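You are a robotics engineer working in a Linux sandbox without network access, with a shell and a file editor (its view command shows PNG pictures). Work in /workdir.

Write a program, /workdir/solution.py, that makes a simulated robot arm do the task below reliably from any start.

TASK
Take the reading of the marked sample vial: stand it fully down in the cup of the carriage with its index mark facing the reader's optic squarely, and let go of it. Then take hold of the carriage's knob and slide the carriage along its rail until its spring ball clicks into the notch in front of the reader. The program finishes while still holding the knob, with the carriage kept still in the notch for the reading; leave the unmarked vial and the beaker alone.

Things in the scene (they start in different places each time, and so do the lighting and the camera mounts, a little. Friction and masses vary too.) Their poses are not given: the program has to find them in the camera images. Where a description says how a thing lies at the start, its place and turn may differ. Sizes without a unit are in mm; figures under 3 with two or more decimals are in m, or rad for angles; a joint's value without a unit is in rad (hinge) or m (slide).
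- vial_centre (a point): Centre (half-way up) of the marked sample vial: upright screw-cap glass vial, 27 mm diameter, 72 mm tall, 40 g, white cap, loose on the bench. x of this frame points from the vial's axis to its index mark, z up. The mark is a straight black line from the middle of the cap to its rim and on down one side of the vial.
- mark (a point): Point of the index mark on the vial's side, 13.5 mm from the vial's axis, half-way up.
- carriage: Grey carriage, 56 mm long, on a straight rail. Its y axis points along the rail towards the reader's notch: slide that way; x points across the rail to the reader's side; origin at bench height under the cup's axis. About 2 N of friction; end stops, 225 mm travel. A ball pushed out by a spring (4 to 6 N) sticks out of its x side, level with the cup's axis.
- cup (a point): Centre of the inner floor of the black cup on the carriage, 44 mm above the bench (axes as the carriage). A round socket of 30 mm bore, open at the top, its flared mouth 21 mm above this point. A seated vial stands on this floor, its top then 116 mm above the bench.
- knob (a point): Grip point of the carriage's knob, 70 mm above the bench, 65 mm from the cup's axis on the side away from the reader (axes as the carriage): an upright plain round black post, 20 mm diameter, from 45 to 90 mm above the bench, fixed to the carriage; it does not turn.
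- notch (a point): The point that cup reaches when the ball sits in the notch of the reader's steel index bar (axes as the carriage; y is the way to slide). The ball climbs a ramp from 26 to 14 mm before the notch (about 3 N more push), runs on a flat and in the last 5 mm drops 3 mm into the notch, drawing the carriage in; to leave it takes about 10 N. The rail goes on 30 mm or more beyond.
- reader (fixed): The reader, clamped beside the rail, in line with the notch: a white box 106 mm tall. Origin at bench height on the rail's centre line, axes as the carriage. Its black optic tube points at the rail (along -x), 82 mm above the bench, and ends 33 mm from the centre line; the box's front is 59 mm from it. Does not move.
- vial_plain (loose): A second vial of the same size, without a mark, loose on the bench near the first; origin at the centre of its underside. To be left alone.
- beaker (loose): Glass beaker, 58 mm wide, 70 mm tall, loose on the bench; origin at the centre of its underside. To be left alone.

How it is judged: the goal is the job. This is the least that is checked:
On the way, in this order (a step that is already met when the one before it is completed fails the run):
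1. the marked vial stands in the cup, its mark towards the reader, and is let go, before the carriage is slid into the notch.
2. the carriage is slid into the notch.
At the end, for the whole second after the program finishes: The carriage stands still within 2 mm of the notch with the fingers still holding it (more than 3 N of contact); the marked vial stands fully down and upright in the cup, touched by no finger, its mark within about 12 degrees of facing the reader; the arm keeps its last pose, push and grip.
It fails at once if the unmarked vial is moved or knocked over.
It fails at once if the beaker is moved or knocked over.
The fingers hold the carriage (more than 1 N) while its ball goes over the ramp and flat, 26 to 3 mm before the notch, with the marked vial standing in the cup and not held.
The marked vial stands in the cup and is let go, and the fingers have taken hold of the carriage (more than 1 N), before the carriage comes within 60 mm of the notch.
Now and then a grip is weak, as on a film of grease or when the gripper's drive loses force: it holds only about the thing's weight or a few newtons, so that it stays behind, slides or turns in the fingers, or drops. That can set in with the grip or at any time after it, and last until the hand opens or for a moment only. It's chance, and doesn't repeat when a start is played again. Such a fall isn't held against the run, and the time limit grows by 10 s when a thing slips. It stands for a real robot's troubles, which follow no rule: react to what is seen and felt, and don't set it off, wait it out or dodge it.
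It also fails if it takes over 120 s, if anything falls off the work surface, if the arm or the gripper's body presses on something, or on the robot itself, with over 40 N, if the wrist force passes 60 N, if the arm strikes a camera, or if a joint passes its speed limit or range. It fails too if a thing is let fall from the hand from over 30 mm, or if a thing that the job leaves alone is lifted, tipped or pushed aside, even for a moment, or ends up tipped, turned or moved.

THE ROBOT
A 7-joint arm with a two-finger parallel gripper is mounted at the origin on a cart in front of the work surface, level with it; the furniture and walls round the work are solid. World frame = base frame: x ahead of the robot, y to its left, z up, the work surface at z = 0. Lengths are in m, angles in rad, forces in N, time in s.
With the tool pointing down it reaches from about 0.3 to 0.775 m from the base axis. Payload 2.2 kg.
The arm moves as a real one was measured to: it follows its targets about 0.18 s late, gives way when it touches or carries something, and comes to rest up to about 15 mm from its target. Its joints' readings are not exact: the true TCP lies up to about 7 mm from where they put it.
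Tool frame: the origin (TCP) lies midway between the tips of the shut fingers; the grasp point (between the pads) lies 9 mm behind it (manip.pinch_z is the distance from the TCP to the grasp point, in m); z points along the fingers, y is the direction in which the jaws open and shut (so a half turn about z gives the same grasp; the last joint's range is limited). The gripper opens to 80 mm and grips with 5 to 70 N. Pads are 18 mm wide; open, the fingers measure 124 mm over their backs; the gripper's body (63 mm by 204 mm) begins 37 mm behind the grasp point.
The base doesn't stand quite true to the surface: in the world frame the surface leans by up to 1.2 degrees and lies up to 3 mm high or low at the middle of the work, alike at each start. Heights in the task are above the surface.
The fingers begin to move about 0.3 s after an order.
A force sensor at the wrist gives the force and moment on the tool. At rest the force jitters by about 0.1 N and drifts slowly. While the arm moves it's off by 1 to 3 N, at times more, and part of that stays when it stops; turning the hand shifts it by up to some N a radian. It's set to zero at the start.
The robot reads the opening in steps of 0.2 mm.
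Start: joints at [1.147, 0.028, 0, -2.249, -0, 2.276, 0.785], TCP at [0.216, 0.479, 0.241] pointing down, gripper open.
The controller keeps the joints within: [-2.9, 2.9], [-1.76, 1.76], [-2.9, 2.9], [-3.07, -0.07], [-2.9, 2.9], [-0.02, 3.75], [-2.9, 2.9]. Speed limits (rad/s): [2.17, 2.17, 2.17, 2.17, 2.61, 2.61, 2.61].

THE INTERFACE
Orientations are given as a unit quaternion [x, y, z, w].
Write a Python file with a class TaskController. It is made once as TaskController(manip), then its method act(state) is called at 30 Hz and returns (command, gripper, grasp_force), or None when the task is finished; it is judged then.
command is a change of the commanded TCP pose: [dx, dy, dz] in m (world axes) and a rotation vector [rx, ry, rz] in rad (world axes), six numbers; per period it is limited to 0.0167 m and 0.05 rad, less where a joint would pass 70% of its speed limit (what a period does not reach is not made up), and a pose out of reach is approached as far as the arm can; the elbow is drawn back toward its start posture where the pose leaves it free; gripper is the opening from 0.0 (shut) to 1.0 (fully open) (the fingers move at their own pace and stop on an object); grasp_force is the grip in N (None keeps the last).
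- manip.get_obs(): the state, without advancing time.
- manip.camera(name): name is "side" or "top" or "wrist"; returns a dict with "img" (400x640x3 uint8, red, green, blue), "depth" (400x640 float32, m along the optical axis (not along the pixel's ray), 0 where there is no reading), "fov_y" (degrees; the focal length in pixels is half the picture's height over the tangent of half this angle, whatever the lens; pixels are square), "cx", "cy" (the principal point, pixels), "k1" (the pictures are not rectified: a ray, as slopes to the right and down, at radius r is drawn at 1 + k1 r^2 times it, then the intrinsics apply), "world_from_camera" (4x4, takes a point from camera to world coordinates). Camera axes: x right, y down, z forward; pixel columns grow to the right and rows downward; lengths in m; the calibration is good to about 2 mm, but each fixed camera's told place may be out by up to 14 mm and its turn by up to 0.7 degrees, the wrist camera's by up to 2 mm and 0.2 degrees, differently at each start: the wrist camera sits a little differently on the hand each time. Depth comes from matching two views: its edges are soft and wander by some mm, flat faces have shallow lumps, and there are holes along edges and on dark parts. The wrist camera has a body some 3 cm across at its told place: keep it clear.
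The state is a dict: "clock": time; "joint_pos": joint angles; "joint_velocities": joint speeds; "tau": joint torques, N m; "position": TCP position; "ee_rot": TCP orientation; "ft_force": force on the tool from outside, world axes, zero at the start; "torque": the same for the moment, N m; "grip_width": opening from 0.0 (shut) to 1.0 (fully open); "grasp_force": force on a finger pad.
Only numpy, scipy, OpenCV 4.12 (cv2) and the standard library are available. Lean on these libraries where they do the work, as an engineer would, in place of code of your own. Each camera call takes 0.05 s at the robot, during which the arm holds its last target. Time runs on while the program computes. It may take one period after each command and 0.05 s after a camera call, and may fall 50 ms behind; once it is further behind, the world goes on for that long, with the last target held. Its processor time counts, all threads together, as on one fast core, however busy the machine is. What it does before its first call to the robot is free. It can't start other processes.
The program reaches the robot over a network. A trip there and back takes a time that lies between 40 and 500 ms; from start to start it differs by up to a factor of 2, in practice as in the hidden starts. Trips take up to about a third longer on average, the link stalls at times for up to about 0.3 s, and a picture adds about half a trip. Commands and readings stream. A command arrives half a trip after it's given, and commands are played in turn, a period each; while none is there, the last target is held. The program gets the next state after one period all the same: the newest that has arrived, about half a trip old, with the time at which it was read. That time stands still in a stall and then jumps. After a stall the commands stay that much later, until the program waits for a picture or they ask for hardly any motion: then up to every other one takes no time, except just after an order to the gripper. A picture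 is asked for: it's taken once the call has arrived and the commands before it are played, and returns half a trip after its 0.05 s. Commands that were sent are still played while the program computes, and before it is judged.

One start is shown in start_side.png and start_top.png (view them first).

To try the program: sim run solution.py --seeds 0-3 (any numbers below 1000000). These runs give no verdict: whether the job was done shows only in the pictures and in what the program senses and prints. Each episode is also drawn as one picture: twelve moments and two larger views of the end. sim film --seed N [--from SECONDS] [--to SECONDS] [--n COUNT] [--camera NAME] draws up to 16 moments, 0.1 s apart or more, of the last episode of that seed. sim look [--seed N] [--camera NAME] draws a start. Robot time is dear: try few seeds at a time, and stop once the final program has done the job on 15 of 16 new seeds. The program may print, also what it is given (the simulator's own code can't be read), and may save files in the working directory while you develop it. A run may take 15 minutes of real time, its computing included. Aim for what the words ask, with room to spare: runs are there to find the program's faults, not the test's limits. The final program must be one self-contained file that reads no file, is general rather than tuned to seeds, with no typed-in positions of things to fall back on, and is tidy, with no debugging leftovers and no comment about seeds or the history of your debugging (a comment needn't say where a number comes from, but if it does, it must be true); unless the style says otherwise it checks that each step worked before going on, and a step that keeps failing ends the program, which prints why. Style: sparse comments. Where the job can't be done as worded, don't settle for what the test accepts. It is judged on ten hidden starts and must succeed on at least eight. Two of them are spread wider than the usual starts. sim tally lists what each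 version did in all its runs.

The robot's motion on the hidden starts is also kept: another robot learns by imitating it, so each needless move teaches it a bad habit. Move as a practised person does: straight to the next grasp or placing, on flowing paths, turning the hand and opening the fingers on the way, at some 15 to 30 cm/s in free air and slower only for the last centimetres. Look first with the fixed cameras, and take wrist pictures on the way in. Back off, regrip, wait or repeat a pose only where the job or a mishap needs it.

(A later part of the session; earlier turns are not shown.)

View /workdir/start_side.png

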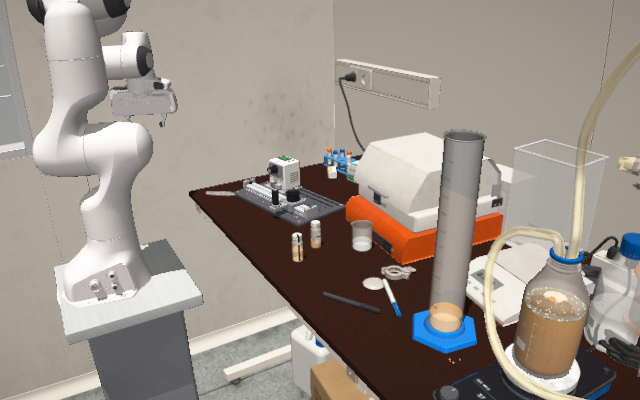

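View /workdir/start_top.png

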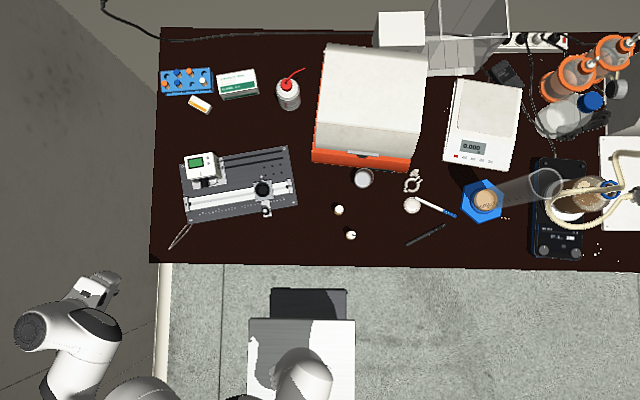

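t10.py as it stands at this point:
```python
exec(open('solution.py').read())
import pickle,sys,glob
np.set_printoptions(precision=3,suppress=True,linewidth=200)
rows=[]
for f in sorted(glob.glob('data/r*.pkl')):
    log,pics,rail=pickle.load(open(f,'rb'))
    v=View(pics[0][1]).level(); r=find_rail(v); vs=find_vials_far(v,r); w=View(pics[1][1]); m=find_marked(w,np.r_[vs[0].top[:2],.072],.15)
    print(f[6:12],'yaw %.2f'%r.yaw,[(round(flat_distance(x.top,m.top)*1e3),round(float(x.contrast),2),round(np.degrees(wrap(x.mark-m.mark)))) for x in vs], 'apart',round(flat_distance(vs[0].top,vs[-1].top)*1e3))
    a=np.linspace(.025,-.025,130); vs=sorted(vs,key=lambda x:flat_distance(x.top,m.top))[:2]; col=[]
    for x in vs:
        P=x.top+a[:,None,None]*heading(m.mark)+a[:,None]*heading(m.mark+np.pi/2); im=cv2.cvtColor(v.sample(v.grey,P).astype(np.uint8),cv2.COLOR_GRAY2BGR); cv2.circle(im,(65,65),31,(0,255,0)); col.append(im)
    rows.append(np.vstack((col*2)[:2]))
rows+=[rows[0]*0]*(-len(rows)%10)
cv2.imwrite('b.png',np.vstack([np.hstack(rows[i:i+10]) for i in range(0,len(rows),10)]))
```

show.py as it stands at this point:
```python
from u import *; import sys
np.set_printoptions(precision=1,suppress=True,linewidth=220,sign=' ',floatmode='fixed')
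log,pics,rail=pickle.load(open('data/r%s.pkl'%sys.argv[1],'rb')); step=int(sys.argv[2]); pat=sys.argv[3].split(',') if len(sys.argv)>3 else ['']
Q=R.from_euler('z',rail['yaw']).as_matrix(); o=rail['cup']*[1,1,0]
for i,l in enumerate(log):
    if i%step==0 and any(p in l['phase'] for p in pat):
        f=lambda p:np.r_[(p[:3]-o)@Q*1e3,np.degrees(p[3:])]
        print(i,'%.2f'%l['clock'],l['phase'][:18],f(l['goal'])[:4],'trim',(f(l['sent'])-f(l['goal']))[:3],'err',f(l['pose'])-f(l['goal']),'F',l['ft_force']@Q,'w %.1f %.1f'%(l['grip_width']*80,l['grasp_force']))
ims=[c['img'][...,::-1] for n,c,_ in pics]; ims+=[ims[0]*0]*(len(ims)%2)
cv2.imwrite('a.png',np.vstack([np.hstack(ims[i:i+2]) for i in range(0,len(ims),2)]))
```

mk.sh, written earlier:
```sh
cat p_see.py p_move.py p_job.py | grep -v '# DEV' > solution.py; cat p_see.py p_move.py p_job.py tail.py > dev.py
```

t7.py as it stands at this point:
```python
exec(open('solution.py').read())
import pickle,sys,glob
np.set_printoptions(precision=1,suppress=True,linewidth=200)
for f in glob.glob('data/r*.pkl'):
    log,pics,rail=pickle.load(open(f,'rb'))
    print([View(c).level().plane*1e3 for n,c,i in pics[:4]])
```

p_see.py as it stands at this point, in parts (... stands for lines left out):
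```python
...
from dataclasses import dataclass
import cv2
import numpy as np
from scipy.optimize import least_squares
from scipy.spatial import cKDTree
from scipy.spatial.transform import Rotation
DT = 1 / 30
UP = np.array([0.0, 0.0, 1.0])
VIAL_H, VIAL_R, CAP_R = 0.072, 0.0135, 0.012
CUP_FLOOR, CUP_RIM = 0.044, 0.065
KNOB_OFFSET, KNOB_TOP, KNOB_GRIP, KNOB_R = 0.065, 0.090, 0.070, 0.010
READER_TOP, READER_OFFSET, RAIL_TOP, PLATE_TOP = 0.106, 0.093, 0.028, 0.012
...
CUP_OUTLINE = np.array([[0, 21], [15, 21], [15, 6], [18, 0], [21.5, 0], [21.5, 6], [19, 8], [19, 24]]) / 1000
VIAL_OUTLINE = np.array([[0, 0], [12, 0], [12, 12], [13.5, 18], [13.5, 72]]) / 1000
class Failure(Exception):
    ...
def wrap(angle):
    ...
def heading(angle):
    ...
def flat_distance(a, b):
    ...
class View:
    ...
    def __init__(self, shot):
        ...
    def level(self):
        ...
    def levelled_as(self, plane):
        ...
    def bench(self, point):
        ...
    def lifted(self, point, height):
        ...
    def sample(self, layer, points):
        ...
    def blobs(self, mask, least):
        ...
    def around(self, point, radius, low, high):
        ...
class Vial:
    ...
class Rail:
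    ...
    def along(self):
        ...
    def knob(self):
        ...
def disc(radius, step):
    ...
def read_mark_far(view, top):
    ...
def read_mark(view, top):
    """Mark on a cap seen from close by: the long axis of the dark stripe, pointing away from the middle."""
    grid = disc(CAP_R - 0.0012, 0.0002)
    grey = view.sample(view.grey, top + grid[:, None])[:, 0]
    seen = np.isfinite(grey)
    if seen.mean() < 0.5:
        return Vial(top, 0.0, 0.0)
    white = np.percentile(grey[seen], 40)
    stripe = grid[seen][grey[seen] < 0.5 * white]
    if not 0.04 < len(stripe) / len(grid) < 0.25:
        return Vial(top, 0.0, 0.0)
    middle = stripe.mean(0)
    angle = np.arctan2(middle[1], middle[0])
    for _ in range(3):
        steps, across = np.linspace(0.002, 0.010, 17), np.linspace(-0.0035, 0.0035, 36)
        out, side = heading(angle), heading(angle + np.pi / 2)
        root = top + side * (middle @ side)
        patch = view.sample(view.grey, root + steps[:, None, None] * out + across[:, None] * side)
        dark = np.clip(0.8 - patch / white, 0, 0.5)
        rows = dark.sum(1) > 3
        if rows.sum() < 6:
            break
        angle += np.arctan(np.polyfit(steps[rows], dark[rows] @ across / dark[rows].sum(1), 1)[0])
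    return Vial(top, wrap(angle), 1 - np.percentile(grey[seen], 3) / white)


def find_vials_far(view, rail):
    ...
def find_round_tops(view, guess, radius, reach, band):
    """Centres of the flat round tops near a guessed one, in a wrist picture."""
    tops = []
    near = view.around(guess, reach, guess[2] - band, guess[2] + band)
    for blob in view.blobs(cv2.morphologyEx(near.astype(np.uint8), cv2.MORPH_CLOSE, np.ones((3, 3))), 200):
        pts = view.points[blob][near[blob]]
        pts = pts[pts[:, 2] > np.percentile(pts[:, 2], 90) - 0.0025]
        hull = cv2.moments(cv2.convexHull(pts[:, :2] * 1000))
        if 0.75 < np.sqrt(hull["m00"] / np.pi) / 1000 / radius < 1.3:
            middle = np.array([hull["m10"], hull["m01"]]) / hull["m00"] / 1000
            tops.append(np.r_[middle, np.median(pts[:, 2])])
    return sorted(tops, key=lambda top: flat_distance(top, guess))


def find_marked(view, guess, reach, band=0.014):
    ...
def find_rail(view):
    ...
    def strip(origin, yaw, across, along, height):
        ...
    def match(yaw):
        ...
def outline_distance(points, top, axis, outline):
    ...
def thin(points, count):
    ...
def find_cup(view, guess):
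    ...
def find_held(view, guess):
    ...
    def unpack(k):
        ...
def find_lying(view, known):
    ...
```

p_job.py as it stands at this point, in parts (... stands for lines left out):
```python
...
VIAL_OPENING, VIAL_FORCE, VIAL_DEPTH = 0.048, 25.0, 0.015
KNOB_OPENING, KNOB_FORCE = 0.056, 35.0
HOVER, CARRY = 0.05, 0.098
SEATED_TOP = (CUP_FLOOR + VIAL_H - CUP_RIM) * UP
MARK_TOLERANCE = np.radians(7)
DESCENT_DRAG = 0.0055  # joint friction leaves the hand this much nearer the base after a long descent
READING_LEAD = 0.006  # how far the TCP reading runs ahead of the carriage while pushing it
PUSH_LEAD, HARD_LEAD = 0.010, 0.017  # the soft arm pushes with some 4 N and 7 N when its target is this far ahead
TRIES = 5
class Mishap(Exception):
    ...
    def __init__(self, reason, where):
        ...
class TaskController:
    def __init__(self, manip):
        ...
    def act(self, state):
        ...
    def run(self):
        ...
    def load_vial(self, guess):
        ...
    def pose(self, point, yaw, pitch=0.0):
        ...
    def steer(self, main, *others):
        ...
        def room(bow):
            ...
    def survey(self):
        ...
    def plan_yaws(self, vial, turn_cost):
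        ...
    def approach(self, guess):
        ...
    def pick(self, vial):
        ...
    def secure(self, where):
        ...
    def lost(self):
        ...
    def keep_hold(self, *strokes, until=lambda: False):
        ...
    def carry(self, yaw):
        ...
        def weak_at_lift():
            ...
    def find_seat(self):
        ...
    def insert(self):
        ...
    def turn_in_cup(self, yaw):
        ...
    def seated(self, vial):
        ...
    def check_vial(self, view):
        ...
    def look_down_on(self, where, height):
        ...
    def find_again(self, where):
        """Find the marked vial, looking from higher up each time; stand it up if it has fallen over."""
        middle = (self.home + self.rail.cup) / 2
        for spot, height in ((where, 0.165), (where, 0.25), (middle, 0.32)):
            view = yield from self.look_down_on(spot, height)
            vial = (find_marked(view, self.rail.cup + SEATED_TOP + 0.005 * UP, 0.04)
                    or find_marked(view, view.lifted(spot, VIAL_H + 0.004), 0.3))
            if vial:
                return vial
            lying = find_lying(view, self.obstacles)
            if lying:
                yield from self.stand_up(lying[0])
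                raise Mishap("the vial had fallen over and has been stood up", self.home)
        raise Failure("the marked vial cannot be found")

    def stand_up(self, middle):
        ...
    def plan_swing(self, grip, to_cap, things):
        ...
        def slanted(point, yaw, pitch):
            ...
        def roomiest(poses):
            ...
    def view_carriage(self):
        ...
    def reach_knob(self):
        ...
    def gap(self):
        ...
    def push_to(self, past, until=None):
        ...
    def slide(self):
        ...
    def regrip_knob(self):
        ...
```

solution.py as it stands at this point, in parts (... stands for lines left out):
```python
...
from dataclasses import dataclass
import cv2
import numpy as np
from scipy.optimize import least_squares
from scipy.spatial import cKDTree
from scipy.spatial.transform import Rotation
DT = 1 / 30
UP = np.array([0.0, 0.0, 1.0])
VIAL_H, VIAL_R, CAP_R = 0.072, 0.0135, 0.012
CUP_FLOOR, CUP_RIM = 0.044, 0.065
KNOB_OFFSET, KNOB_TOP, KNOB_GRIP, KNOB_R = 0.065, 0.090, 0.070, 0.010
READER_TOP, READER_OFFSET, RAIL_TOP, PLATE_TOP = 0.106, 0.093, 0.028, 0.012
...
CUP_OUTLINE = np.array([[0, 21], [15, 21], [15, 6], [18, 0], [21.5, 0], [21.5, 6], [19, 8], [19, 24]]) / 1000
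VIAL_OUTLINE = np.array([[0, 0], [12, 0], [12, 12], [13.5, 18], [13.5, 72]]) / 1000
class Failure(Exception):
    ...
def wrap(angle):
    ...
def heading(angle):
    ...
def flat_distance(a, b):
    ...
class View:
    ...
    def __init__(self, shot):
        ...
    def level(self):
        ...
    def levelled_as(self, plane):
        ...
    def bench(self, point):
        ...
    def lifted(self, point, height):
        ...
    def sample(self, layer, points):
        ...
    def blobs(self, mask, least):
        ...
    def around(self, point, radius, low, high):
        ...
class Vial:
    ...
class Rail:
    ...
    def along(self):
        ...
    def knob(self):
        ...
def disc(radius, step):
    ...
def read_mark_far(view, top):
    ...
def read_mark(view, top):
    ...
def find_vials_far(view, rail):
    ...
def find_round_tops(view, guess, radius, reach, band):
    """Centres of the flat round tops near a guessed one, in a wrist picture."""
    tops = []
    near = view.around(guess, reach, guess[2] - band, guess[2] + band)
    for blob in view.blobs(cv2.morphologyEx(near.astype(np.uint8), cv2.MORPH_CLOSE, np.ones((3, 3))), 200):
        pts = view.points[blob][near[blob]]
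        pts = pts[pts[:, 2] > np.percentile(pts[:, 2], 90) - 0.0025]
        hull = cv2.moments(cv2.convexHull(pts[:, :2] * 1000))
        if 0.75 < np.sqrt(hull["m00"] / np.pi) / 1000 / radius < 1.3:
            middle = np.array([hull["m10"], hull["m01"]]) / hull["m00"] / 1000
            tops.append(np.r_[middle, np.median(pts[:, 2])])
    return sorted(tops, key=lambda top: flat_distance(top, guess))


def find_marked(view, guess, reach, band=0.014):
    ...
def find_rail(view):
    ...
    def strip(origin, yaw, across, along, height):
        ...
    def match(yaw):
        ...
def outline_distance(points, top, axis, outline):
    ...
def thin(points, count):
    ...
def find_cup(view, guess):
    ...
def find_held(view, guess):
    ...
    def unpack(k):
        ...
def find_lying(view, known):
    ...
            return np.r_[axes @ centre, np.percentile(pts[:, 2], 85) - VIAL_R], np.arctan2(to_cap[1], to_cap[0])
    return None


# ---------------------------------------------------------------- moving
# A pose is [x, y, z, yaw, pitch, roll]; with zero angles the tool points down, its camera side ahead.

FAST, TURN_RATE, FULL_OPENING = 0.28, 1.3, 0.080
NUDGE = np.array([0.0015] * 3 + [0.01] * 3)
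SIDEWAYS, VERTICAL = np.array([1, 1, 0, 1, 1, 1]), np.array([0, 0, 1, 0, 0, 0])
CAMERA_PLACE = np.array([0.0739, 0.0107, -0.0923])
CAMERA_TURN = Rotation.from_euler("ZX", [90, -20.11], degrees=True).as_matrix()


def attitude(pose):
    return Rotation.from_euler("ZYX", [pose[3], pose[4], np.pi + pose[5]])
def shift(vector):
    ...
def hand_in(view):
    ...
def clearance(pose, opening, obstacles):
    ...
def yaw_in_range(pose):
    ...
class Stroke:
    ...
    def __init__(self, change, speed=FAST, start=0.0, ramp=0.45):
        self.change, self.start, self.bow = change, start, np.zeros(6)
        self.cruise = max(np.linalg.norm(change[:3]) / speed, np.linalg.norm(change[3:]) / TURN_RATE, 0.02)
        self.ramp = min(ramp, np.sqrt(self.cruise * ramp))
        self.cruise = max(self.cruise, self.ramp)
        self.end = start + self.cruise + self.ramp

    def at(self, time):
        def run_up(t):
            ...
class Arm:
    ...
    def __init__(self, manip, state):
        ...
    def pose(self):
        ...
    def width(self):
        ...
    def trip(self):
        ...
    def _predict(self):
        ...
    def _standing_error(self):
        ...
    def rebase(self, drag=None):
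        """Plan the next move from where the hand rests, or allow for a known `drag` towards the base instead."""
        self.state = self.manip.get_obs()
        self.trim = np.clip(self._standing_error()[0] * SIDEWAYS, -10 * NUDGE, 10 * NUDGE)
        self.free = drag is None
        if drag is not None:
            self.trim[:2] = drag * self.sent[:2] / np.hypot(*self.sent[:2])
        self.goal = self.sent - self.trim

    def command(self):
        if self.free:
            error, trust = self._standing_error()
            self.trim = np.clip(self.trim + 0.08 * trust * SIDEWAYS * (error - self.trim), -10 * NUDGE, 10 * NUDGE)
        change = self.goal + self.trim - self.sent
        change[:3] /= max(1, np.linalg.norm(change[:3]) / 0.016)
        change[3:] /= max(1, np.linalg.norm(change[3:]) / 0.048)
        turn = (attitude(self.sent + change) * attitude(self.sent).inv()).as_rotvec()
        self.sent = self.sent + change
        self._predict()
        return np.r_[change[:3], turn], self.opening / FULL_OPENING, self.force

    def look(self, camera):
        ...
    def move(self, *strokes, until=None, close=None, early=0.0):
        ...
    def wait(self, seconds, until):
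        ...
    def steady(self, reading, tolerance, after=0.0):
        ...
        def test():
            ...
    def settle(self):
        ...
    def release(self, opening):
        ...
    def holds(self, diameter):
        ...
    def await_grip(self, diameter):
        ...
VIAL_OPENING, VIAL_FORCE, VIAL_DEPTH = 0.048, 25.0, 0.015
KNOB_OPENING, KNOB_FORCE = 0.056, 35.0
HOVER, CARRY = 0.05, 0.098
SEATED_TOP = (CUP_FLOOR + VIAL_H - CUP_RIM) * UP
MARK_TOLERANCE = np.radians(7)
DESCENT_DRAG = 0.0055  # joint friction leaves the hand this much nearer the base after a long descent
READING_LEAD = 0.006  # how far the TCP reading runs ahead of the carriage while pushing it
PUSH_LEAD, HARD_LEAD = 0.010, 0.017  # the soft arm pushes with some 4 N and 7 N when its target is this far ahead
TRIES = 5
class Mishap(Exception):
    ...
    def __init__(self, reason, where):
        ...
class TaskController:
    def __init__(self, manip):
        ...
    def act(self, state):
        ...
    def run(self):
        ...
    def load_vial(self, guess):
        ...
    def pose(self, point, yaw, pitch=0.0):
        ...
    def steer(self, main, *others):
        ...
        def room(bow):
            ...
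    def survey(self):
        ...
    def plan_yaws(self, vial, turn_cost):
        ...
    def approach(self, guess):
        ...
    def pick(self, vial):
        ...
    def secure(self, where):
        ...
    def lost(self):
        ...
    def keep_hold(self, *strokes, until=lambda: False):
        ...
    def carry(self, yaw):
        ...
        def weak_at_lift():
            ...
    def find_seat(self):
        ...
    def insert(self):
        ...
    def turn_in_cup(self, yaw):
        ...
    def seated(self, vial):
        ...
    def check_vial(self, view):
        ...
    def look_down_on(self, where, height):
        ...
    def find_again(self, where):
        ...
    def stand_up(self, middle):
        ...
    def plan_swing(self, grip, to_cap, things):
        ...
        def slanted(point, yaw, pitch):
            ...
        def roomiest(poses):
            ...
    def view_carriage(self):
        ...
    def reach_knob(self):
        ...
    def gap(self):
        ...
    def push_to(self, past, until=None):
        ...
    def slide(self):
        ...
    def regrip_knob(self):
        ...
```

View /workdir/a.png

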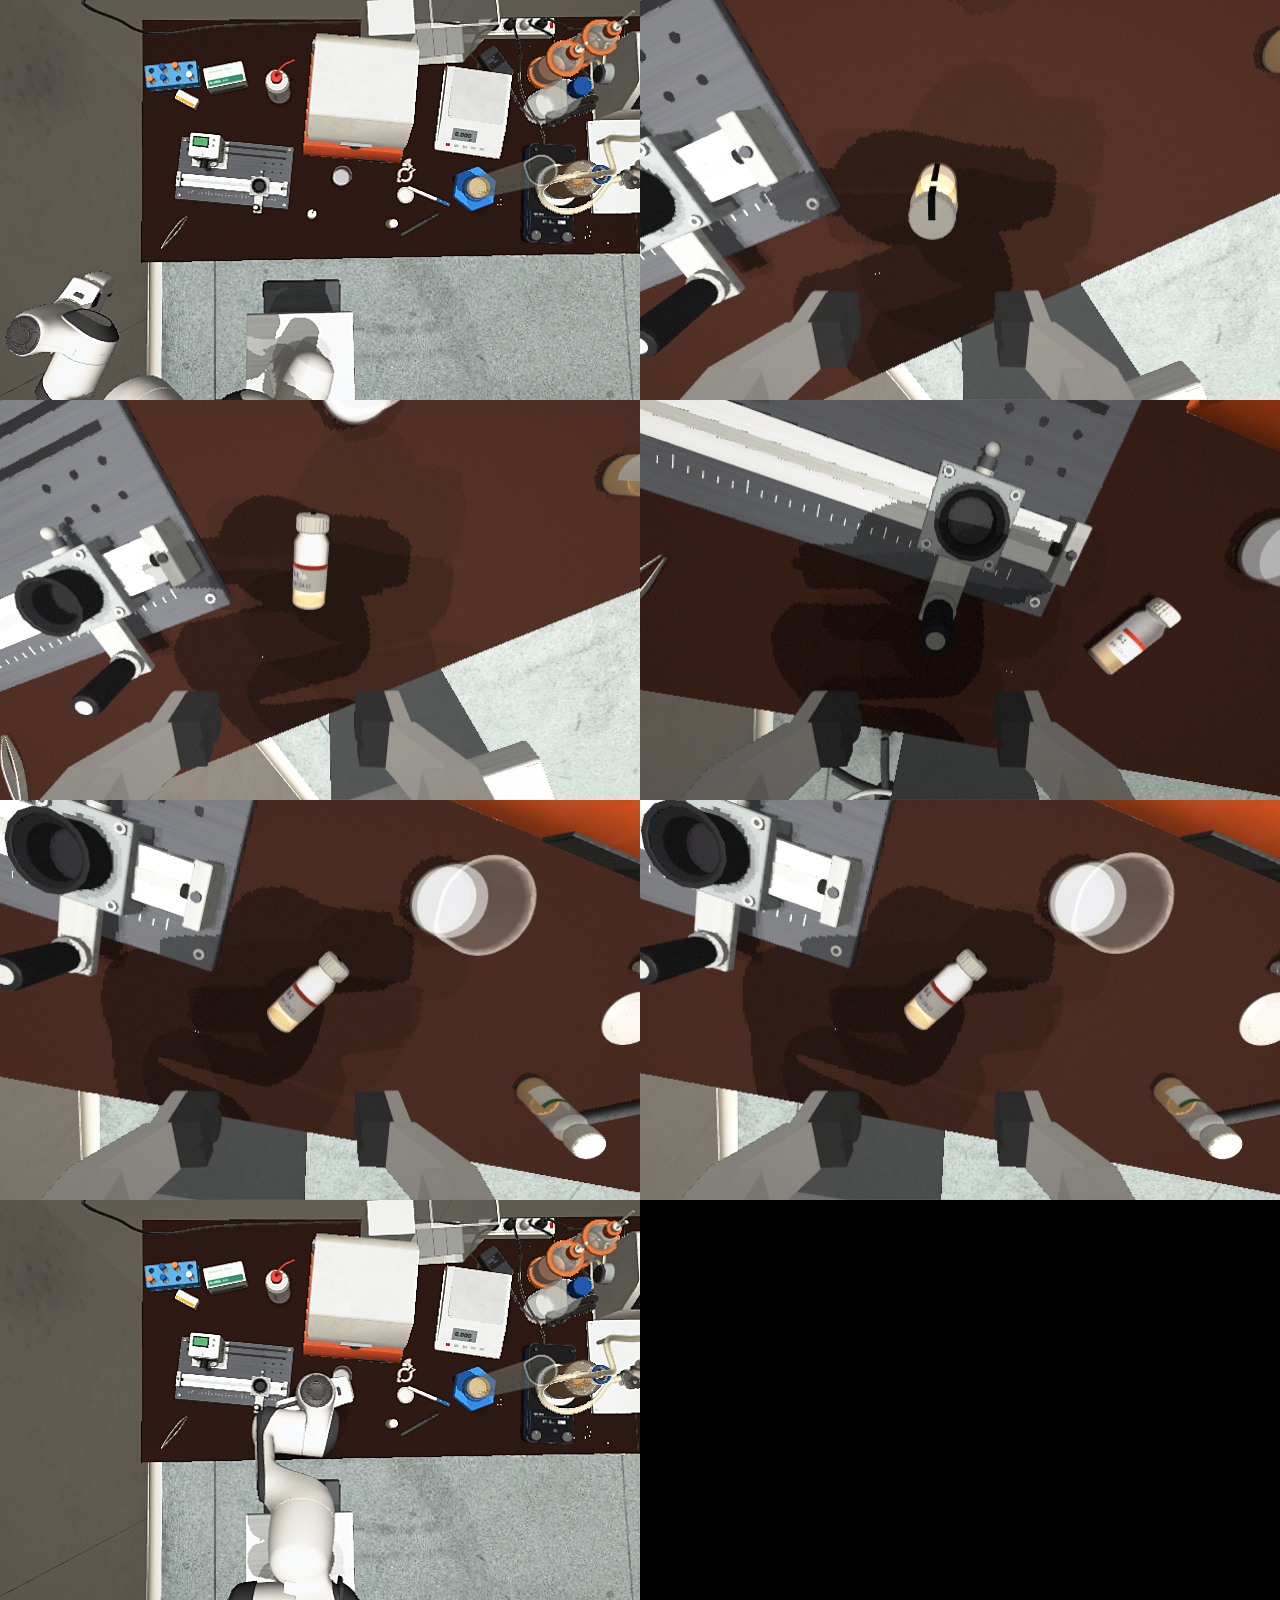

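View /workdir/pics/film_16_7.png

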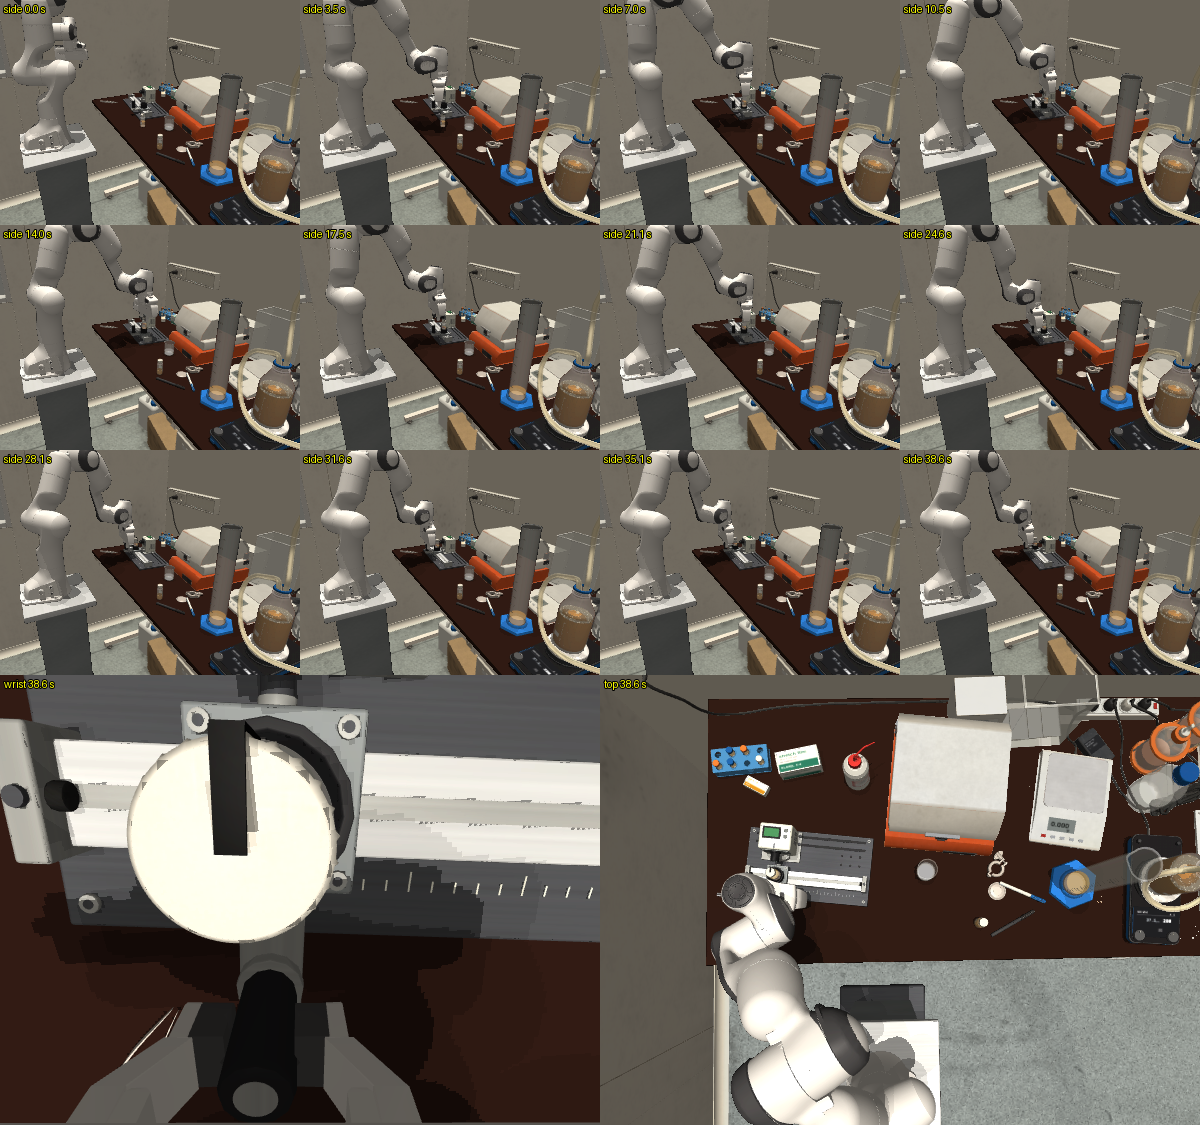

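```bash
cd /workdir; python - <<'E'
exec(open('solution.py').read())
import pickle,glob
for f in sorted(glob.glob('data/r*.pkl')):
    log,pics,rail=pickle.load(open(f,'rb')); out=[]
    for n,c,i in pics[1:-2]:
        v=View(c); r=Rail(**rail)
        for g,reach,band in ((v.pose[:3,3]*[1,1,0]+.076*UP,.3,.014),(r.cup+SEATED_TOP,.03,.014),(r.knob,.03,.01)):
            near = v.around(g, reach, g[2] - band, g[2] + band)
            for blob in v.blobs(cv2.morphologyEx(near.astype(np.uint8), cv2.MORPH_CLOSE, np.ones((3, 3))), 200):
                pts = v.points[blob][near[blob]]; pts = pts[pts[:, 2] > np.percentile(pts[:, 2], 90) - 0.0025]
                h=cv2.moments(cv2.convexHull(pts[:, :2] * 1000)); rad=np.sqrt(h['m00']/np.pi)
                if 7<rad<16 and (band==.01 or flat_distance(pts.mean(0),r.knob)>.02): out.append('%s%.1f/%d'%('K' if band==.01 else '',rad,pts[:,2].mean()*1e3))
    print(f,*out)
E
```

```text
data/r357944.pkl 7.0/65 11.4/69 11.4/70 9.9/87 11.9/67 9.8/67 8.1/129 13.1/85 11.8/118 K9.3/91
data/r359249.pkl 11.3/68 10.1/69 15.5/67 10.8/71 11.0/68 11.0/69 7.2/88 9.8/130 13.0/84 11.7/118 K9.1/92
data/r361920.pkl 11.4/70 9.3/69 8.6/84 10.4/130 K8.7/92 14.0/82 11.6/118 K8.8/92
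data/r363506.pkl 11.3/70 11.4/70 10.0/132 K8.8/93 12.5/84 11.7/119 K9.0/93
data/r371797.pkl 13.6/72 11.3/70 11.3/69 8.3/71 8.5/129 12.7/84 11.8/117 K9.3/91
data/r377738.pkl 11.4/71 K9.4/90 K8.7/92 11.5/70 K7.6/90
data/r378432.pkl 11.4/71 8.9/88 8.6/130 13.1/83 11.8/119 K9.1/92
data/r382248.pkl 11.3/69 10.8/87 11.5/67 11.5/88 16.0/65 9.1/128 12.3/85 11.7/116 K9.2/90
data/r386102.pkl 11.3/69 11.4/69 9.0/132 12.1/84 11.8/121 K9.2/94
data/r388573.pkl 11.5/70 10.2/71
```

```bash
cd /workdir; python - <<'E'
s=open('p_see.py').read()
s=s.replace('''        if 0.75 < np.sqrt(hull["m00"] / np.pi) / 1000 / radius < 1.3:''','''        cut_off = pts[:, 2].max() > guess[2] + band - 0.0003
        if 0.83 < np.sqrt(hull["m00"] / np.pi) / 1000 / radius < 1.2 and not cut_off:''')
s=s.replace('''    if not 0.04 < len(stripe) / len(grid) < 0.25:
        return Vial(top, 0.0, 0.0)
    middle = stripe.mean(0)
''','''    middle = stripe.sum(0) / max(1, len(stripe))
    if not (0.04 < len(stripe) / len(grid) < 0.2 and 0.0025 < np.linalg.norm(middle) < 0.0075):
        return Vial(top, 0.0, 0.0)
''')
open('p_see.py','w').write(s)
s=open('p_job.py').read()
s=s.replace("view.lifted(spot, VIAL_H + 0.004), 0.3))","view.lifted(spot, VIAL_H + 0.005), 0.3))")
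open('p_job.py','w').write(s)
E
sh mk.sh; python t10.py; sed -i 's/0,.55,0/0,-.55,0/' inj.py; (cat dev.py inj.py; echo "MODE='topple'") > dev_t.py; sim run dev_t.py --seeds 7;  python show.py 377738 8 stand_up
```

```text
357944 yaw 0.11 [(6, 0.59, 4), (135, 0.01, -122)] apart 130
359249 yaw -0.10 [(6, 0.54, 0), (64, 0.01, -80)] apart 70
361920 yaw 0.11 [(14, 0.44, -7), (142, 0.02, 160)] apart 140
363506 yaw -0.04 [(4, 0.5, -7), (97, 0.01, -33)] apart 98
371797 yaw -0.17 [(11, 0.49, -5), (63, 0.01, -60)] apart 60
377738 yaw -0.10 [(2, 0.56, 0), (236, 0.01, 29)] apart 237
378432 yaw 0.18 [(24, 0.61, -5), (111, 0.01, -52)] apart 126
382248 yaw -0.17 [(18, 0.58, -5), (130, 0.01, 116)] apart 138
386102 yaw 0.03 [(6, 0.66, 1), (76, 0.02, 72)] apart 80
388573 yaw -0.20 [(5, 0.5, -1), (66, 0.01, 73)] apart 62
seed 7: ran (20.08 s, 0.35 s of it while the program computed)
  peaks (forces smoothed over 0.04 s; joint_speed as a share of its limit): {'wrist_N': 42.25, 'joint_speed': 0.67}
  printed:
    Trying again: injected topple
    Trying again: no firm grip on the vial
    Stopped: there is no room to stand the fallen vial up
    log 377738 t 16.9833 trips [0.3  0.26 0.39 0.42 0.34 0.36]
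seed 7 drawn, picture: /workdir/pics/film_18_7.png
1 run
408 16.10 load_vial/find_aga [-10.8 -17.8 165.0 -30.5] trim [ 3.6 -5.1  0.0] err [ 13.1  -3.1 -27.6   0.1  -2.1  -1.5] F [-1.1 -3.1  0.4] w 48.0 0.0
416 16.39 load_vial/find_aga [-35.0 -71.7 165.0 -30.5] trim [ 0.8 -1.8  0.0] err [ 37.3  50.8 -27.6   0.1  -2.1  -1.5] F [-0.8 -3.2  0.3] w 48.0 0.0
424 16.64 load_vial/find_aga [ -63.6 -135.2  165.0  -30.5] trim [ 0.5 -1.0  0.0] err [ 62.5 110.9 -30.7  -0.0  -1.7  -1.9] F [-0.2 -1.3  0.5] w 48.0 0.0
432 16.91 load_vial/find_aga [ -72.6 -155.3  165.0  -30.5] trim [ 0.5 -1.0  0.0] err [ 53.0  84.2 -34.9  -1.8  -1.7  -2.5] F [-1.5 -4.0  0.4] w 48.0 0.0
```

```bash
cd /workdir; python show.py 377738 6 carry,find_aga,pick | tail -55
```

View /workdir/a.png

```text
108 4.72 load_vial/pick/mov [ -67.2 -161.3   48.1  -29.3] trim [ 5.5  0.0  0.0] err [-1.4  1.5 61.0 -1.9  0.1  0.1] F [-0.4 -3.1  1.4] w 48.0 0.0
114 4.90 load_vial/pick/sec [ -67.2 -161.3   48.1  -29.3] trim [ 5.5  0.0  0.0] err [-2.3  2.0 36.7 -2.0  0.2  0.1] F [-1.5 -3.8 -0.0] w 48.0 0.0
120 5.12 load_vial/pick/sec [ -67.2 -161.3   48.1  -29.3] trim [ 5.5  0.0  0.0] err [-3.0  1.4  9.0 -1.9  0.4 -0.4] F [-1.0 -2.7 -0.2] w 48.0 0.0
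126 5.30 load_vial/pick/sec [ -67.2 -161.3   48.1  -29.3] trim [ 5.5  0.0  0.0] err [-1.9  0.9  0.5 -1.9  0.5 -0.5] F [-1.2 -3.6 -0.4] w 44.6 0.0
132 5.50 load_vial/carry/mo [ -67.2 -161.3   48.1  -29.3] trim [ 5.5  0.0  0.0] err [-0.1  1.0  0.8 -2.0  0.4 -0.3] F [-0.9 -3.0 -0.4] w 26.2 25.2
138 5.71 load_vial/carry/mo [ -67.2 -161.3   51.1  -29.3] trim [ 5.5  0.0  0.0] err [ 0.3  1.2 -2.2 -2.1  0.5 -0.1] F [-0.9 -3.2  0.5] w 26.2 25.0
144 5.92 load_vial/carry/mo [ -67.2 -161.3   55.7  -29.3] trim [ 5.5  0.0  0.0] err [ 0.7  1.5 -6.9 -2.2  0.6  0.1] F [-0.9 -3.1  1.0] w 26.2 25.0
150 6.12 load_vial/carry/mo [ -67.2 -161.3   56.1  -29.3] trim [ 5.5  0.0  0.0] err [ 1.1  1.5 -7.2 -2.2  0.7  0.3] F [-1.1 -3.5  1.2] w 26.2 25.0
156 6.33 load_vial/carry/mo [ -67.2 -161.3   54.8  -29.3] trim [ 5.5  0.0  0.0] err [ 1.5  1.2 -5.9 -1.8  5.5  0.2] F [-1.0 -3.0 -0.2] w 26.2 25.0
162 6.51 load_vial/carry/mo [ -67.2 -161.3   51.5  -29.3] trim [ 5.5  0.0  0.0] err [ 2.4  0.6 -2.1 -1.4 18.4  0.2] F [-1.0 -3.2  0.0] w 26.2 25.0
168 6.72 load_vial/carry/mo [ -67.2 -161.3   48.7  -29.3] trim [ 5.5  0.0  0.0] err [ 3.7  0.0  1.4 -1.0 29.1  0.2] F [-1.5 -3.5 -1.0] w 26.2 25.0
174 6.92 load_vial/carry/mo [ -67.2 -161.3   48.1  -29.3] trim [ 5.5  0.0  0.0] err [14.7 -4.2  6.7 -0.8 25.4  0.3] F [-0.2 -3.8  0.5] w 26.2 25.0
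180 7.12 load_vial/carry/se [ -67.2 -161.3   48.1  -29.3] trim [ 5.5  0.0  0.0] err [12.3 -5.0  4.5 -0.9 15.8  0.5] F [-1.3 -3.5  0.5] w 26.2 25.0
186 7.31 load_vial/carry/se [ -67.2 -161.3   48.1  -29.3] trim [ 5.5  0.0  0.0] err [ 8.1  3.8  1.5 -0.5  7.0  1.2] F [-2.5 -2.6  5.5] w 26.2 25.0
192 7.51 load_vial/carry/se [ -67.2 -161.3   48.1  -29.3] trim [ 5.5  0.0  0.0] err [ 7.9  5.3  0.8 -0.1  3.6  0.8] F [-2.6 -2.3  3.9] w 26.2 25.0
198 7.67 load_vial/carry/se [ -67.2 -161.3   48.1  -29.3] trim [ 5.5  0.0  0.0] err [ 8.2  3.1  1.0 -0.1  3.3  0.6] F [-1.2 -2.2  1.5] w 26.2 25.0
204 7.90 load_vial/carry/se [ -67.2 -161.3   48.1  -29.3] trim [ 5.5  0.0  0.0] err [ 8.2  1.8  0.9 -0.2  3.3  0.6] F [-1.7 -2.2  1.6] w 26.2 25.0
210 8.12 load_vial/carry/re [ -67.2 -161.3   48.1  -29.3] trim [ 5.5  0.0  0.0] err [ 8.2  1.8  0.9 -0.2  3.3  0.6] F [-1.7 -2.2  1.9] w 26.2 25.0
216 8.28 load_vial/carry/re [ -67.2 -161.3   48.1  -29.3] trim [ 5.5  0.0  0.0] err [ 8.2  1.8  0.9 -0.2  3.3  0.6] F [-1.6 -2.3  1.8] w 26.2 25.0
222 8.53 load_vial/carry/re [ -67.2 -161.3   48.1  -29.3] trim [ 5.5  0.0  0.0] err [ 8.2  1.8  0.9 -0.2  3.3  0.6] F [-1.7 -2.2  1.8] w 26.2 25.0
228 8.71 load_vial/carry/wa [ -67.2 -161.3   48.1  -29.3] trim [ 5.5  0.0  0.0] err [ 8.0  1.6  0.6 -0.1  3.3  0.5] F [-1.5 -2.6  0.5] w 34.7 0.0
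234 8.89 load_vial/carry/wa [ -67.2 -161.3   48.1  -29.3] trim [ 5.5  0.0  0.0] err [ 7.5  1.3 -0.2 -0.1  3.4  0.4] F [-1.5 -2.6  0.2] w 52.6 0.0
240 9.10 load_vial/carry/wa [ -67.2 -161.3   48.1  -29.3] trim [ 5.5  0.0  0.0] err [ 7.4  1.1 -0.3 -0.1  3.4  0.4] F [-1.5 -2.5  0.2] w 59.9 0.0
246 9.32 load_vial/carry/wa [ -67.2 -161.3   48.1  -29.3] trim [ 5.5  0.0  0.0] err [ 7.4  1.1 -0.3 -0.1  3.4  0.4] F [-1.8 -2.5  0.3] w 59.9 0.0
252 9.51 load_vial/carry/wa [ -67.2 -161.3   48.1  -29.3] trim [ 5.5  0.0  0.0] err [ 7.4  1.0 -0.3 -0.2  3.4  0.4] F [-1.7 -2.4  0.5] w 59.9 0.0
258 9.71 load_vial/carry/wa [ -67.2 -161.3   48.1  -29.3] trim [ 5.5  0.0  0.0] err [ 7.4  0.9 -0.2 -0.2  3.4  0.4] F [-1.9 -2.4  0.5] w 59.9 0.0
264 9.91 load_vial/find_aga [ -67.2 -161.3   49.0  -29.3] trim [ 3.9 -0.2  0.0] err [ 7.4  0.8 -1.1 -0.2  3.4  0.4] F [-1.7 -2.4  0.8] w 59.9 0.0
270 10.09 load_vial/find_aga [ -67.2 -161.3   65.9  -29.3] trim [ 1.6 -0.4  0.0] err [  7.4   0.8 -18.0  -0.2   3.4   0.4] F [-1.7 -2.5  0.7] w 59.9 0.0
276 10.32 load_vial/find_aga [ -67.1 -161.3  103.1  -29.3] trim [ 0.2 -0.5  0.0] err [  7.5   0.4 -55.0  -0.4   2.9   0.4] F [-1.7 -2.7  0.5] w 59.9 0.0
282 10.50 load_vial/find_aga [ -65.6 -161.1  141.8  -29.3] trim [-0.3 -0.3  0.0] err [  6.0  -0.1 -91.3  -0.9  -4.3   0.6] F [-1.7 -2.6  0.6] w 58.9 0.0
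288 10.68 load_vial/find_aga [ -62.4 -160.7  163.0  -29.3] trim [-0.8  0.5  0.0] err [  5.1  -3.7 -99.9  -1.4 -19.7   0.0] F [-2.5 -2.2  0.1] w 48.7 0.0
294 10.91 load_vial/find_aga [ -60.1 -160.5  165.0  -29.3] trim [-4.6  3.3  0.0] err [  9.5 -10.2 -57.6  -1.5 -30.7  -1.6] F [-1.8 -2.1  1.1] w 48.0 0.0
300 11.05 load_vial/find_aga [ -59.7 -160.4  165.0  -29.3] trim [-6.9  5.5  0.0] err [  5.3  -9.2 -40.0  -1.7 -29.4  -1.5] F [-1.7 -1.7  1.6] w 48.0 0.0
306 12.09 load_vial/pick/mov [ -69.6 -149.5  165.0  -30.5] trim [ 5.5  0.1  0.0] err [  1.5 -13.3 -28.8  -0.0  -3.4  -0.1] F [-0.9 -3.1  0.2] w 48.0 0.0
312 12.29 load_vial/pick/mov [ -57.8 -123.0  165.0  -30.5] trim [ 5.5  0.1  0.0] err [-10.3 -39.8 -28.8  -0.0  -4.9  -0.4] F [-0.9 -3.2  0.1] w 48.0 0.0
318 12.49 load_vial/pick/mov [-41.5 -86.6 165.0 -30.5] trim [ 5.5  0.1  0.0] err [-26.6 -76.0 -28.8   0.3  -6.9  -0.9] F [-1.3 -3.0  0.3] w 48.0 0.0
324 12.64 load_vial/pick/mov [-25.2 -50.1 165.0 -30.5] trim [ 5.5  0.1  0.0] err [ -42.1 -106.0  -29.5    1.2   -8.3   -1.1] F [-1.3 -3.4  0.3] w 48.0 0.0
330 12.91 load_vial/pick/mov [-11.6 -19.6 164.2 -30.5] trim [ 5.5  0.1  0.0] err [-41.5 -94.2 -29.9   1.9  -7.6   0.1] F [-1.9 -2.0  0.7] w 48.0 0.0
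336 13.07 load_vial/pick/mov [ -7.3 -10.0 151.1 -30.5] trim [ 5.5  0.1  0.0] err [-32.7 -70.4 -14.0   2.1  -6.2   1.4] F [-0.9 -3.6  0.5] w 48.0 0.0
342 13.29 load_vial/pick/mov [ -7.3  -9.9 123.0 -30.5] trim [ 5.5  0.1  0.0] err [-15.8 -32.0  18.0   2.1  -4.0   2.3] F [ 0.4 -3.1 -0.0] w 48.0 0.0
348 13.50 load_vial/pick/mov [ -7.3  -9.9  93.0 -30.5] trim [ 5.5  0.1  0.0] err [-4.2 -7.2 45.1  2.2 -2.8  2.3] F [-0.6 -2.5  0.7] w 48.0 0.0
354 13.70 load_vial/pick/mov [ -7.3  -9.9  63.4 -30.5] trim [ 5.5  0.1  0.0] err [-3.1 -3.6 56.9  2.2 -1.9  1.5] F [-0.6 -3.6  0.0] w 48.0 0.0
360 13.92 load_vial/pick/mov [ -7.3  -9.9  44.6 -30.5] trim [ 5.5  0.1  0.0] err [-4.0 -5.5 49.3  1.0 -1.7  0.9] F [-0.4 -3.6 -0.4] w 48.0 0.0
366 14.10 load_vial/pick/sec [ -7.3  -9.9  41.8 -30.5] trim [ 5.5  0.1  0.0] err [-4.5 -4.2 28.4  0.4 -1.7  0.8] F [-1.0 -3.0  0.6] w 48.0 0.0
372 14.30 load_vial/find_aga [ -7.3  -9.9  42.1 -30.5] trim [ 6.1 -0.5  0.0] err [-3.8  4.1 22.3  1.1 -1.2  2.8] F [-15.6  -5.2  29.7] w 48.0 14.8
378 14.51 load_vial/find_aga [ -7.3  -9.9  55.0 -30.5] trim [ 7.3 -3.2  0.0] err [-3.5  9.4  8.3  1.3 -0.7  4.3] F [-20.3  -5.7  37.3] w 48.0 18.7
384 14.70 load_vial/find_aga [ -7.3  -9.9  90.1 -30.5] trim [ 7.6 -6.7  0.0] err [ -1.6  13.9 -26.9   1.2  -0.9   5.3] F [-14.1  -1.9  34.3] w 37.1 16.9
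390 14.86 load_vial/find_aga [ -7.3  -9.9 130.0 -30.5] trim [ 6.9 -9.2  0.0] err [  0.7  15.2 -66.3   1.6  -1.3   5.4] F [-18.4  -2.5  35.5] w 26.2 31.0
396 15.11 load_vial/find_aga [ -7.3  -9.9 158.9 -30.5] trim [ 6.6 -9.5  0.0] err [ -1.0   9.2 -93.8   2.0  -1.0   3.0] F [-11.7  -1.5  17.2] w 37.8 8.3
402 15.32 load_vial/find_aga [ -7.3  -9.9 165.0 -30.5] trim [ 7.4 -9.4  0.0] err [  2.1  -6.6 -94.6   1.7  -1.6  -0.4] F [-0.2 -3.7 -0.2] w 47.8 0.0
408 16.10 load_vial/find_aga [-10.8 -17.8 165.0 -30.5] trim [ 3.6 -5.1  0.0] err [ 13.1  -3.1 -27.6   0.1  -2.1  -1.5] F [-1.1 -3.1  0.4] w 48.0 0.0
414 16.32 load_vial/find_aga [-27.5 -54.8 165.0 -30.5] trim [ 1.3 -2.5  0.0] err [ 29.7  33.8 -27.6   0.1  -2.1  -1.5] F [-0.8 -3.1  0.0] w 48.0 0.0
420 16.52 load_vial/find_aga [ -50.3 -105.7  165.0  -30.5] trim [ 0.5 -1.0  0.0] err [ 52.1  85.4 -28.3   0.0  -2.0  -1.5] F [-0.7 -2.6  0.5] w 48.0 0.0
426 16.71 load_vial/find_aga [ -68.1 -145.3  165.0  -30.5] trim [ 0.5 -1.0  0.0] err [ 64.1 114.2 -32.2  -0.2  -1.6  -2.1] F [-0.1 -1.5  0.1] w 48.0 0.0
432 16.91 load_vial/find_aga [ -72.6 -155.3  165.0  -30.5] trim [ 0.5 -1.0  0.0] err [ 53.0  84.2 -34.9  -1.8  -1.7  -2.5] F [-1.5 -4.0  0.4] w 48.0 0.0
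```

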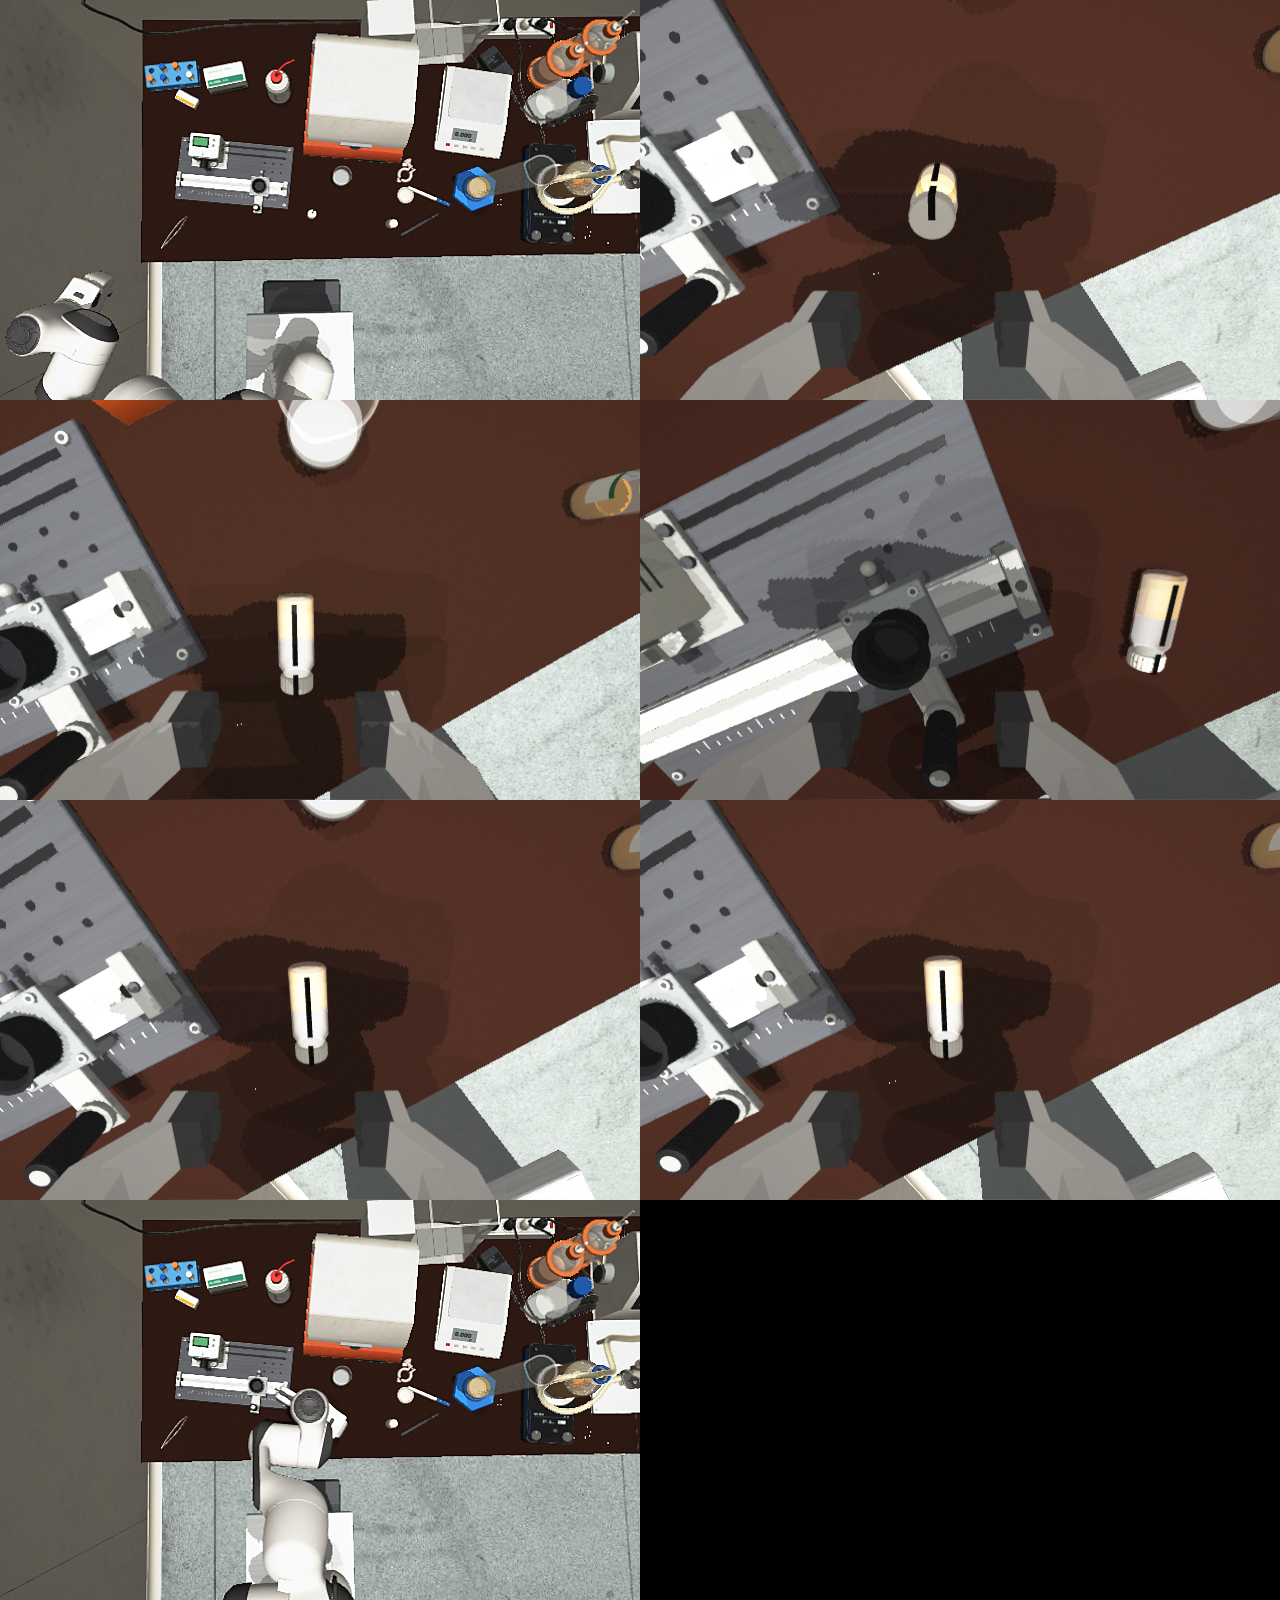

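```bash
cd /workdir; python - <<'E'
s=open('p_see.py').read()
a=s.index('        cut_off ='); b=s.index('    return sorted(tops')
s=s[:a]+'''        if not 0.83 < np.sqrt(hull["m00"] / np.pi) / 1000 / radius < 1.2:
            continue
        top = np.r_[np.array([hull["m10"], hull["m01"]]) / hull["m00"] / 1000, np.median(pts[:, 2])]
        face = view.sample(levels, top + disc(0.75 * radius, 0.001))
        face = face[np.isfinite(face)]
        if len(face) > 40 and np.mean(abs(face - top[2]) < 0.002) > 0.85:
            tops.append(top)
'''+s[b:]
s=s.replace('''    tops = []
    near =''','''    tops, levels = [], np.where(view.valid, view.points[..., 2], np.nan)
    near =''')
s=s.replace("    if not (0.04 < len(stripe)","    if not (white > 65 and 0.04 < len(stripe)")
open('p_see.py','w').write(s)
s=open('p_move.py').read()
s=s.replace("FAST, TURN_RATE, FULL_OPENING = 0.28, 1.3, 0.080","FAST, TURN_RATE, TILT_RATE, FULL_OPENING = 0.28, 1.15, 0.6, 0.080")
s=s.replace("max(np.linalg.norm(change[:3]) / speed, np.linalg.norm(change[3:]) / TURN_RATE, 0.02)","max(np.linalg.norm(change[:3]) / speed, np.hypot(change[3] / TURN_RATE, change[4] / TILT_RATE), 0.02)")
s=s.replace('''        self.trim = np.clip(self._standing_error()[0] * SIDEWAYS, -10 * NUDGE, 10 * NUDGE)
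''','''        error = self._standing_error()[0]
        # More than friction explains: the controller has cut a command short.
        unplayed = np.where(abs(error) > FRICTION_ERROR, error, 0)
        self.sent, self.lagged = self.sent - unplayed, self.lagged - unplayed
        self.expected = [pose - unplayed for pose in self.expected[-30:]]
        self.trim = (error - unplayed) * SIDEWAYS
''')
s=s.replace("SIDEWAYS, VERTICAL =","FRICTION_ERROR = np.array([0.014, 0.014, 0.007, 0.1, 0.1, 0.1])\nSIDEWAYS, VERTICAL =")
s=s.replace("-10 * NUDGE, 10 * NUDGE)","-FRICTION_ERROR, FRICTION_ERROR)")
open('p_move.py','w').write(s)
E
sh mk.sh; cat > t13.py <<'E'
exec(open('solution.py').read())
import pickle,glob
np.set_printoptions(precision=3,suppress=True,linewidth=200)
for f in sorted(glob.glob('data/r*.pkl')):
    log,pics,rail=pickle.load(open(f,'rb')); out=[]; r=Rail(**rail)
    for n,c,i in pics[1:-2]:
        v=View(c); a=find_marked(v,v.pose[:3,3]*[1,1,0]+.077*UP,.3); b=find_marked(v,r.cup+SEATED_TOP+.005*UP,.04); k=find_round_tops(v,r.knob,.009,.03,.01)
        out.append('%s%s%s'%('B' if a else '-','C' if b else '-','K' if k else '-'))
    zs=[round((log[i+1]['sent']-log[i+1]['pose'])[2]*1e3,1) for n,c,i in pics[1:-2] if i+1<len(log)]
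    print(f,*out,zs)
log,pics,rail=pickle.load(open('data/r377738.pkl','rb'))
class M: 
    pinch_z=.0088
    def camera(s,n): return pics[0][1]
    def get_obs(s): return log[0]
t=TaskController(M()); t.arm=Arm(t.manip,log[0]); g=t.survey(); v=View(pics[1][1]).level(); t.plane=v.plane; t.home=find_marked(v,g.top,.1).top
t.obstacles=t.obstacles[flat_distance(t.obstacles,g.top)>.026]
view=View(pics[-3][1]).levelled_as(t.plane); middle,to_cap=find_lying(view,t.obstacles); print(middle,to_cap)
seen = thin(view.points[(view.height > 0.008) & (view.height < 0.12)], 3000)
seen = seen[outline_distance(seen, middle + VIAL_H / 2 * heading(to_cap), heading(to_cap), VIAL_OUTLINE) > 0.009]
print(seen[flat_distance(seen,middle)<.06])
E
python t13.py
```

```text
data/r357944.pkl B-- --- -CK [np.float64(-0.8), np.float64(-1.0), np.float64(3.6)]
data/r359249.pkl B-- B-- --- -CK [np.float64(-0.7), np.float64(4.6), np.float64(-0.3), np.float64(3.5)]
data/r361920.pkl B-- --K -CK [np.float64(-1.1), np.float64(-0.4), np.float64(3.1)]
data/r363506.pkl B-- --K -CK [np.float64(-0.8), np.float64(-0.2), np.float64(3.7)]
data/r371797.pkl B-- --- -CK [np.float64(-1.0), np.float64(4.0), np.float64(3.5)]
data/r377738.pkl B-- --- --K --- [np.float64(-1.1), np.float64(28.8), np.float64(27.5)]
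data/r378432.pkl B-- --- -CK [np.float64(-0.7), np.float64(-1.2), np.float64(3.4)]
data/r382248.pkl B-- --- -CK [np.float64(-1.1), np.float64(-0.4), np.float64(3.7)]
data/r386102.pkl B-- --- -CK [np.float64(-1.2), np.float64(-0.5), np.float64(3.1)]
data/r388573.pkl B-- [np.float64(-0.4)]
[ 0.443 -0.039  0.013] 2.5999442832828255
[[ 0.475 -0.054  0.012]
 [ 0.405 -0.013  0.009]
 [ 0.432 -0.066  0.117]
 [ 0.46   0.004  0.096]
 [ 0.465 -0.009  0.117]
 [ 0.448  0.007  0.119]]
```

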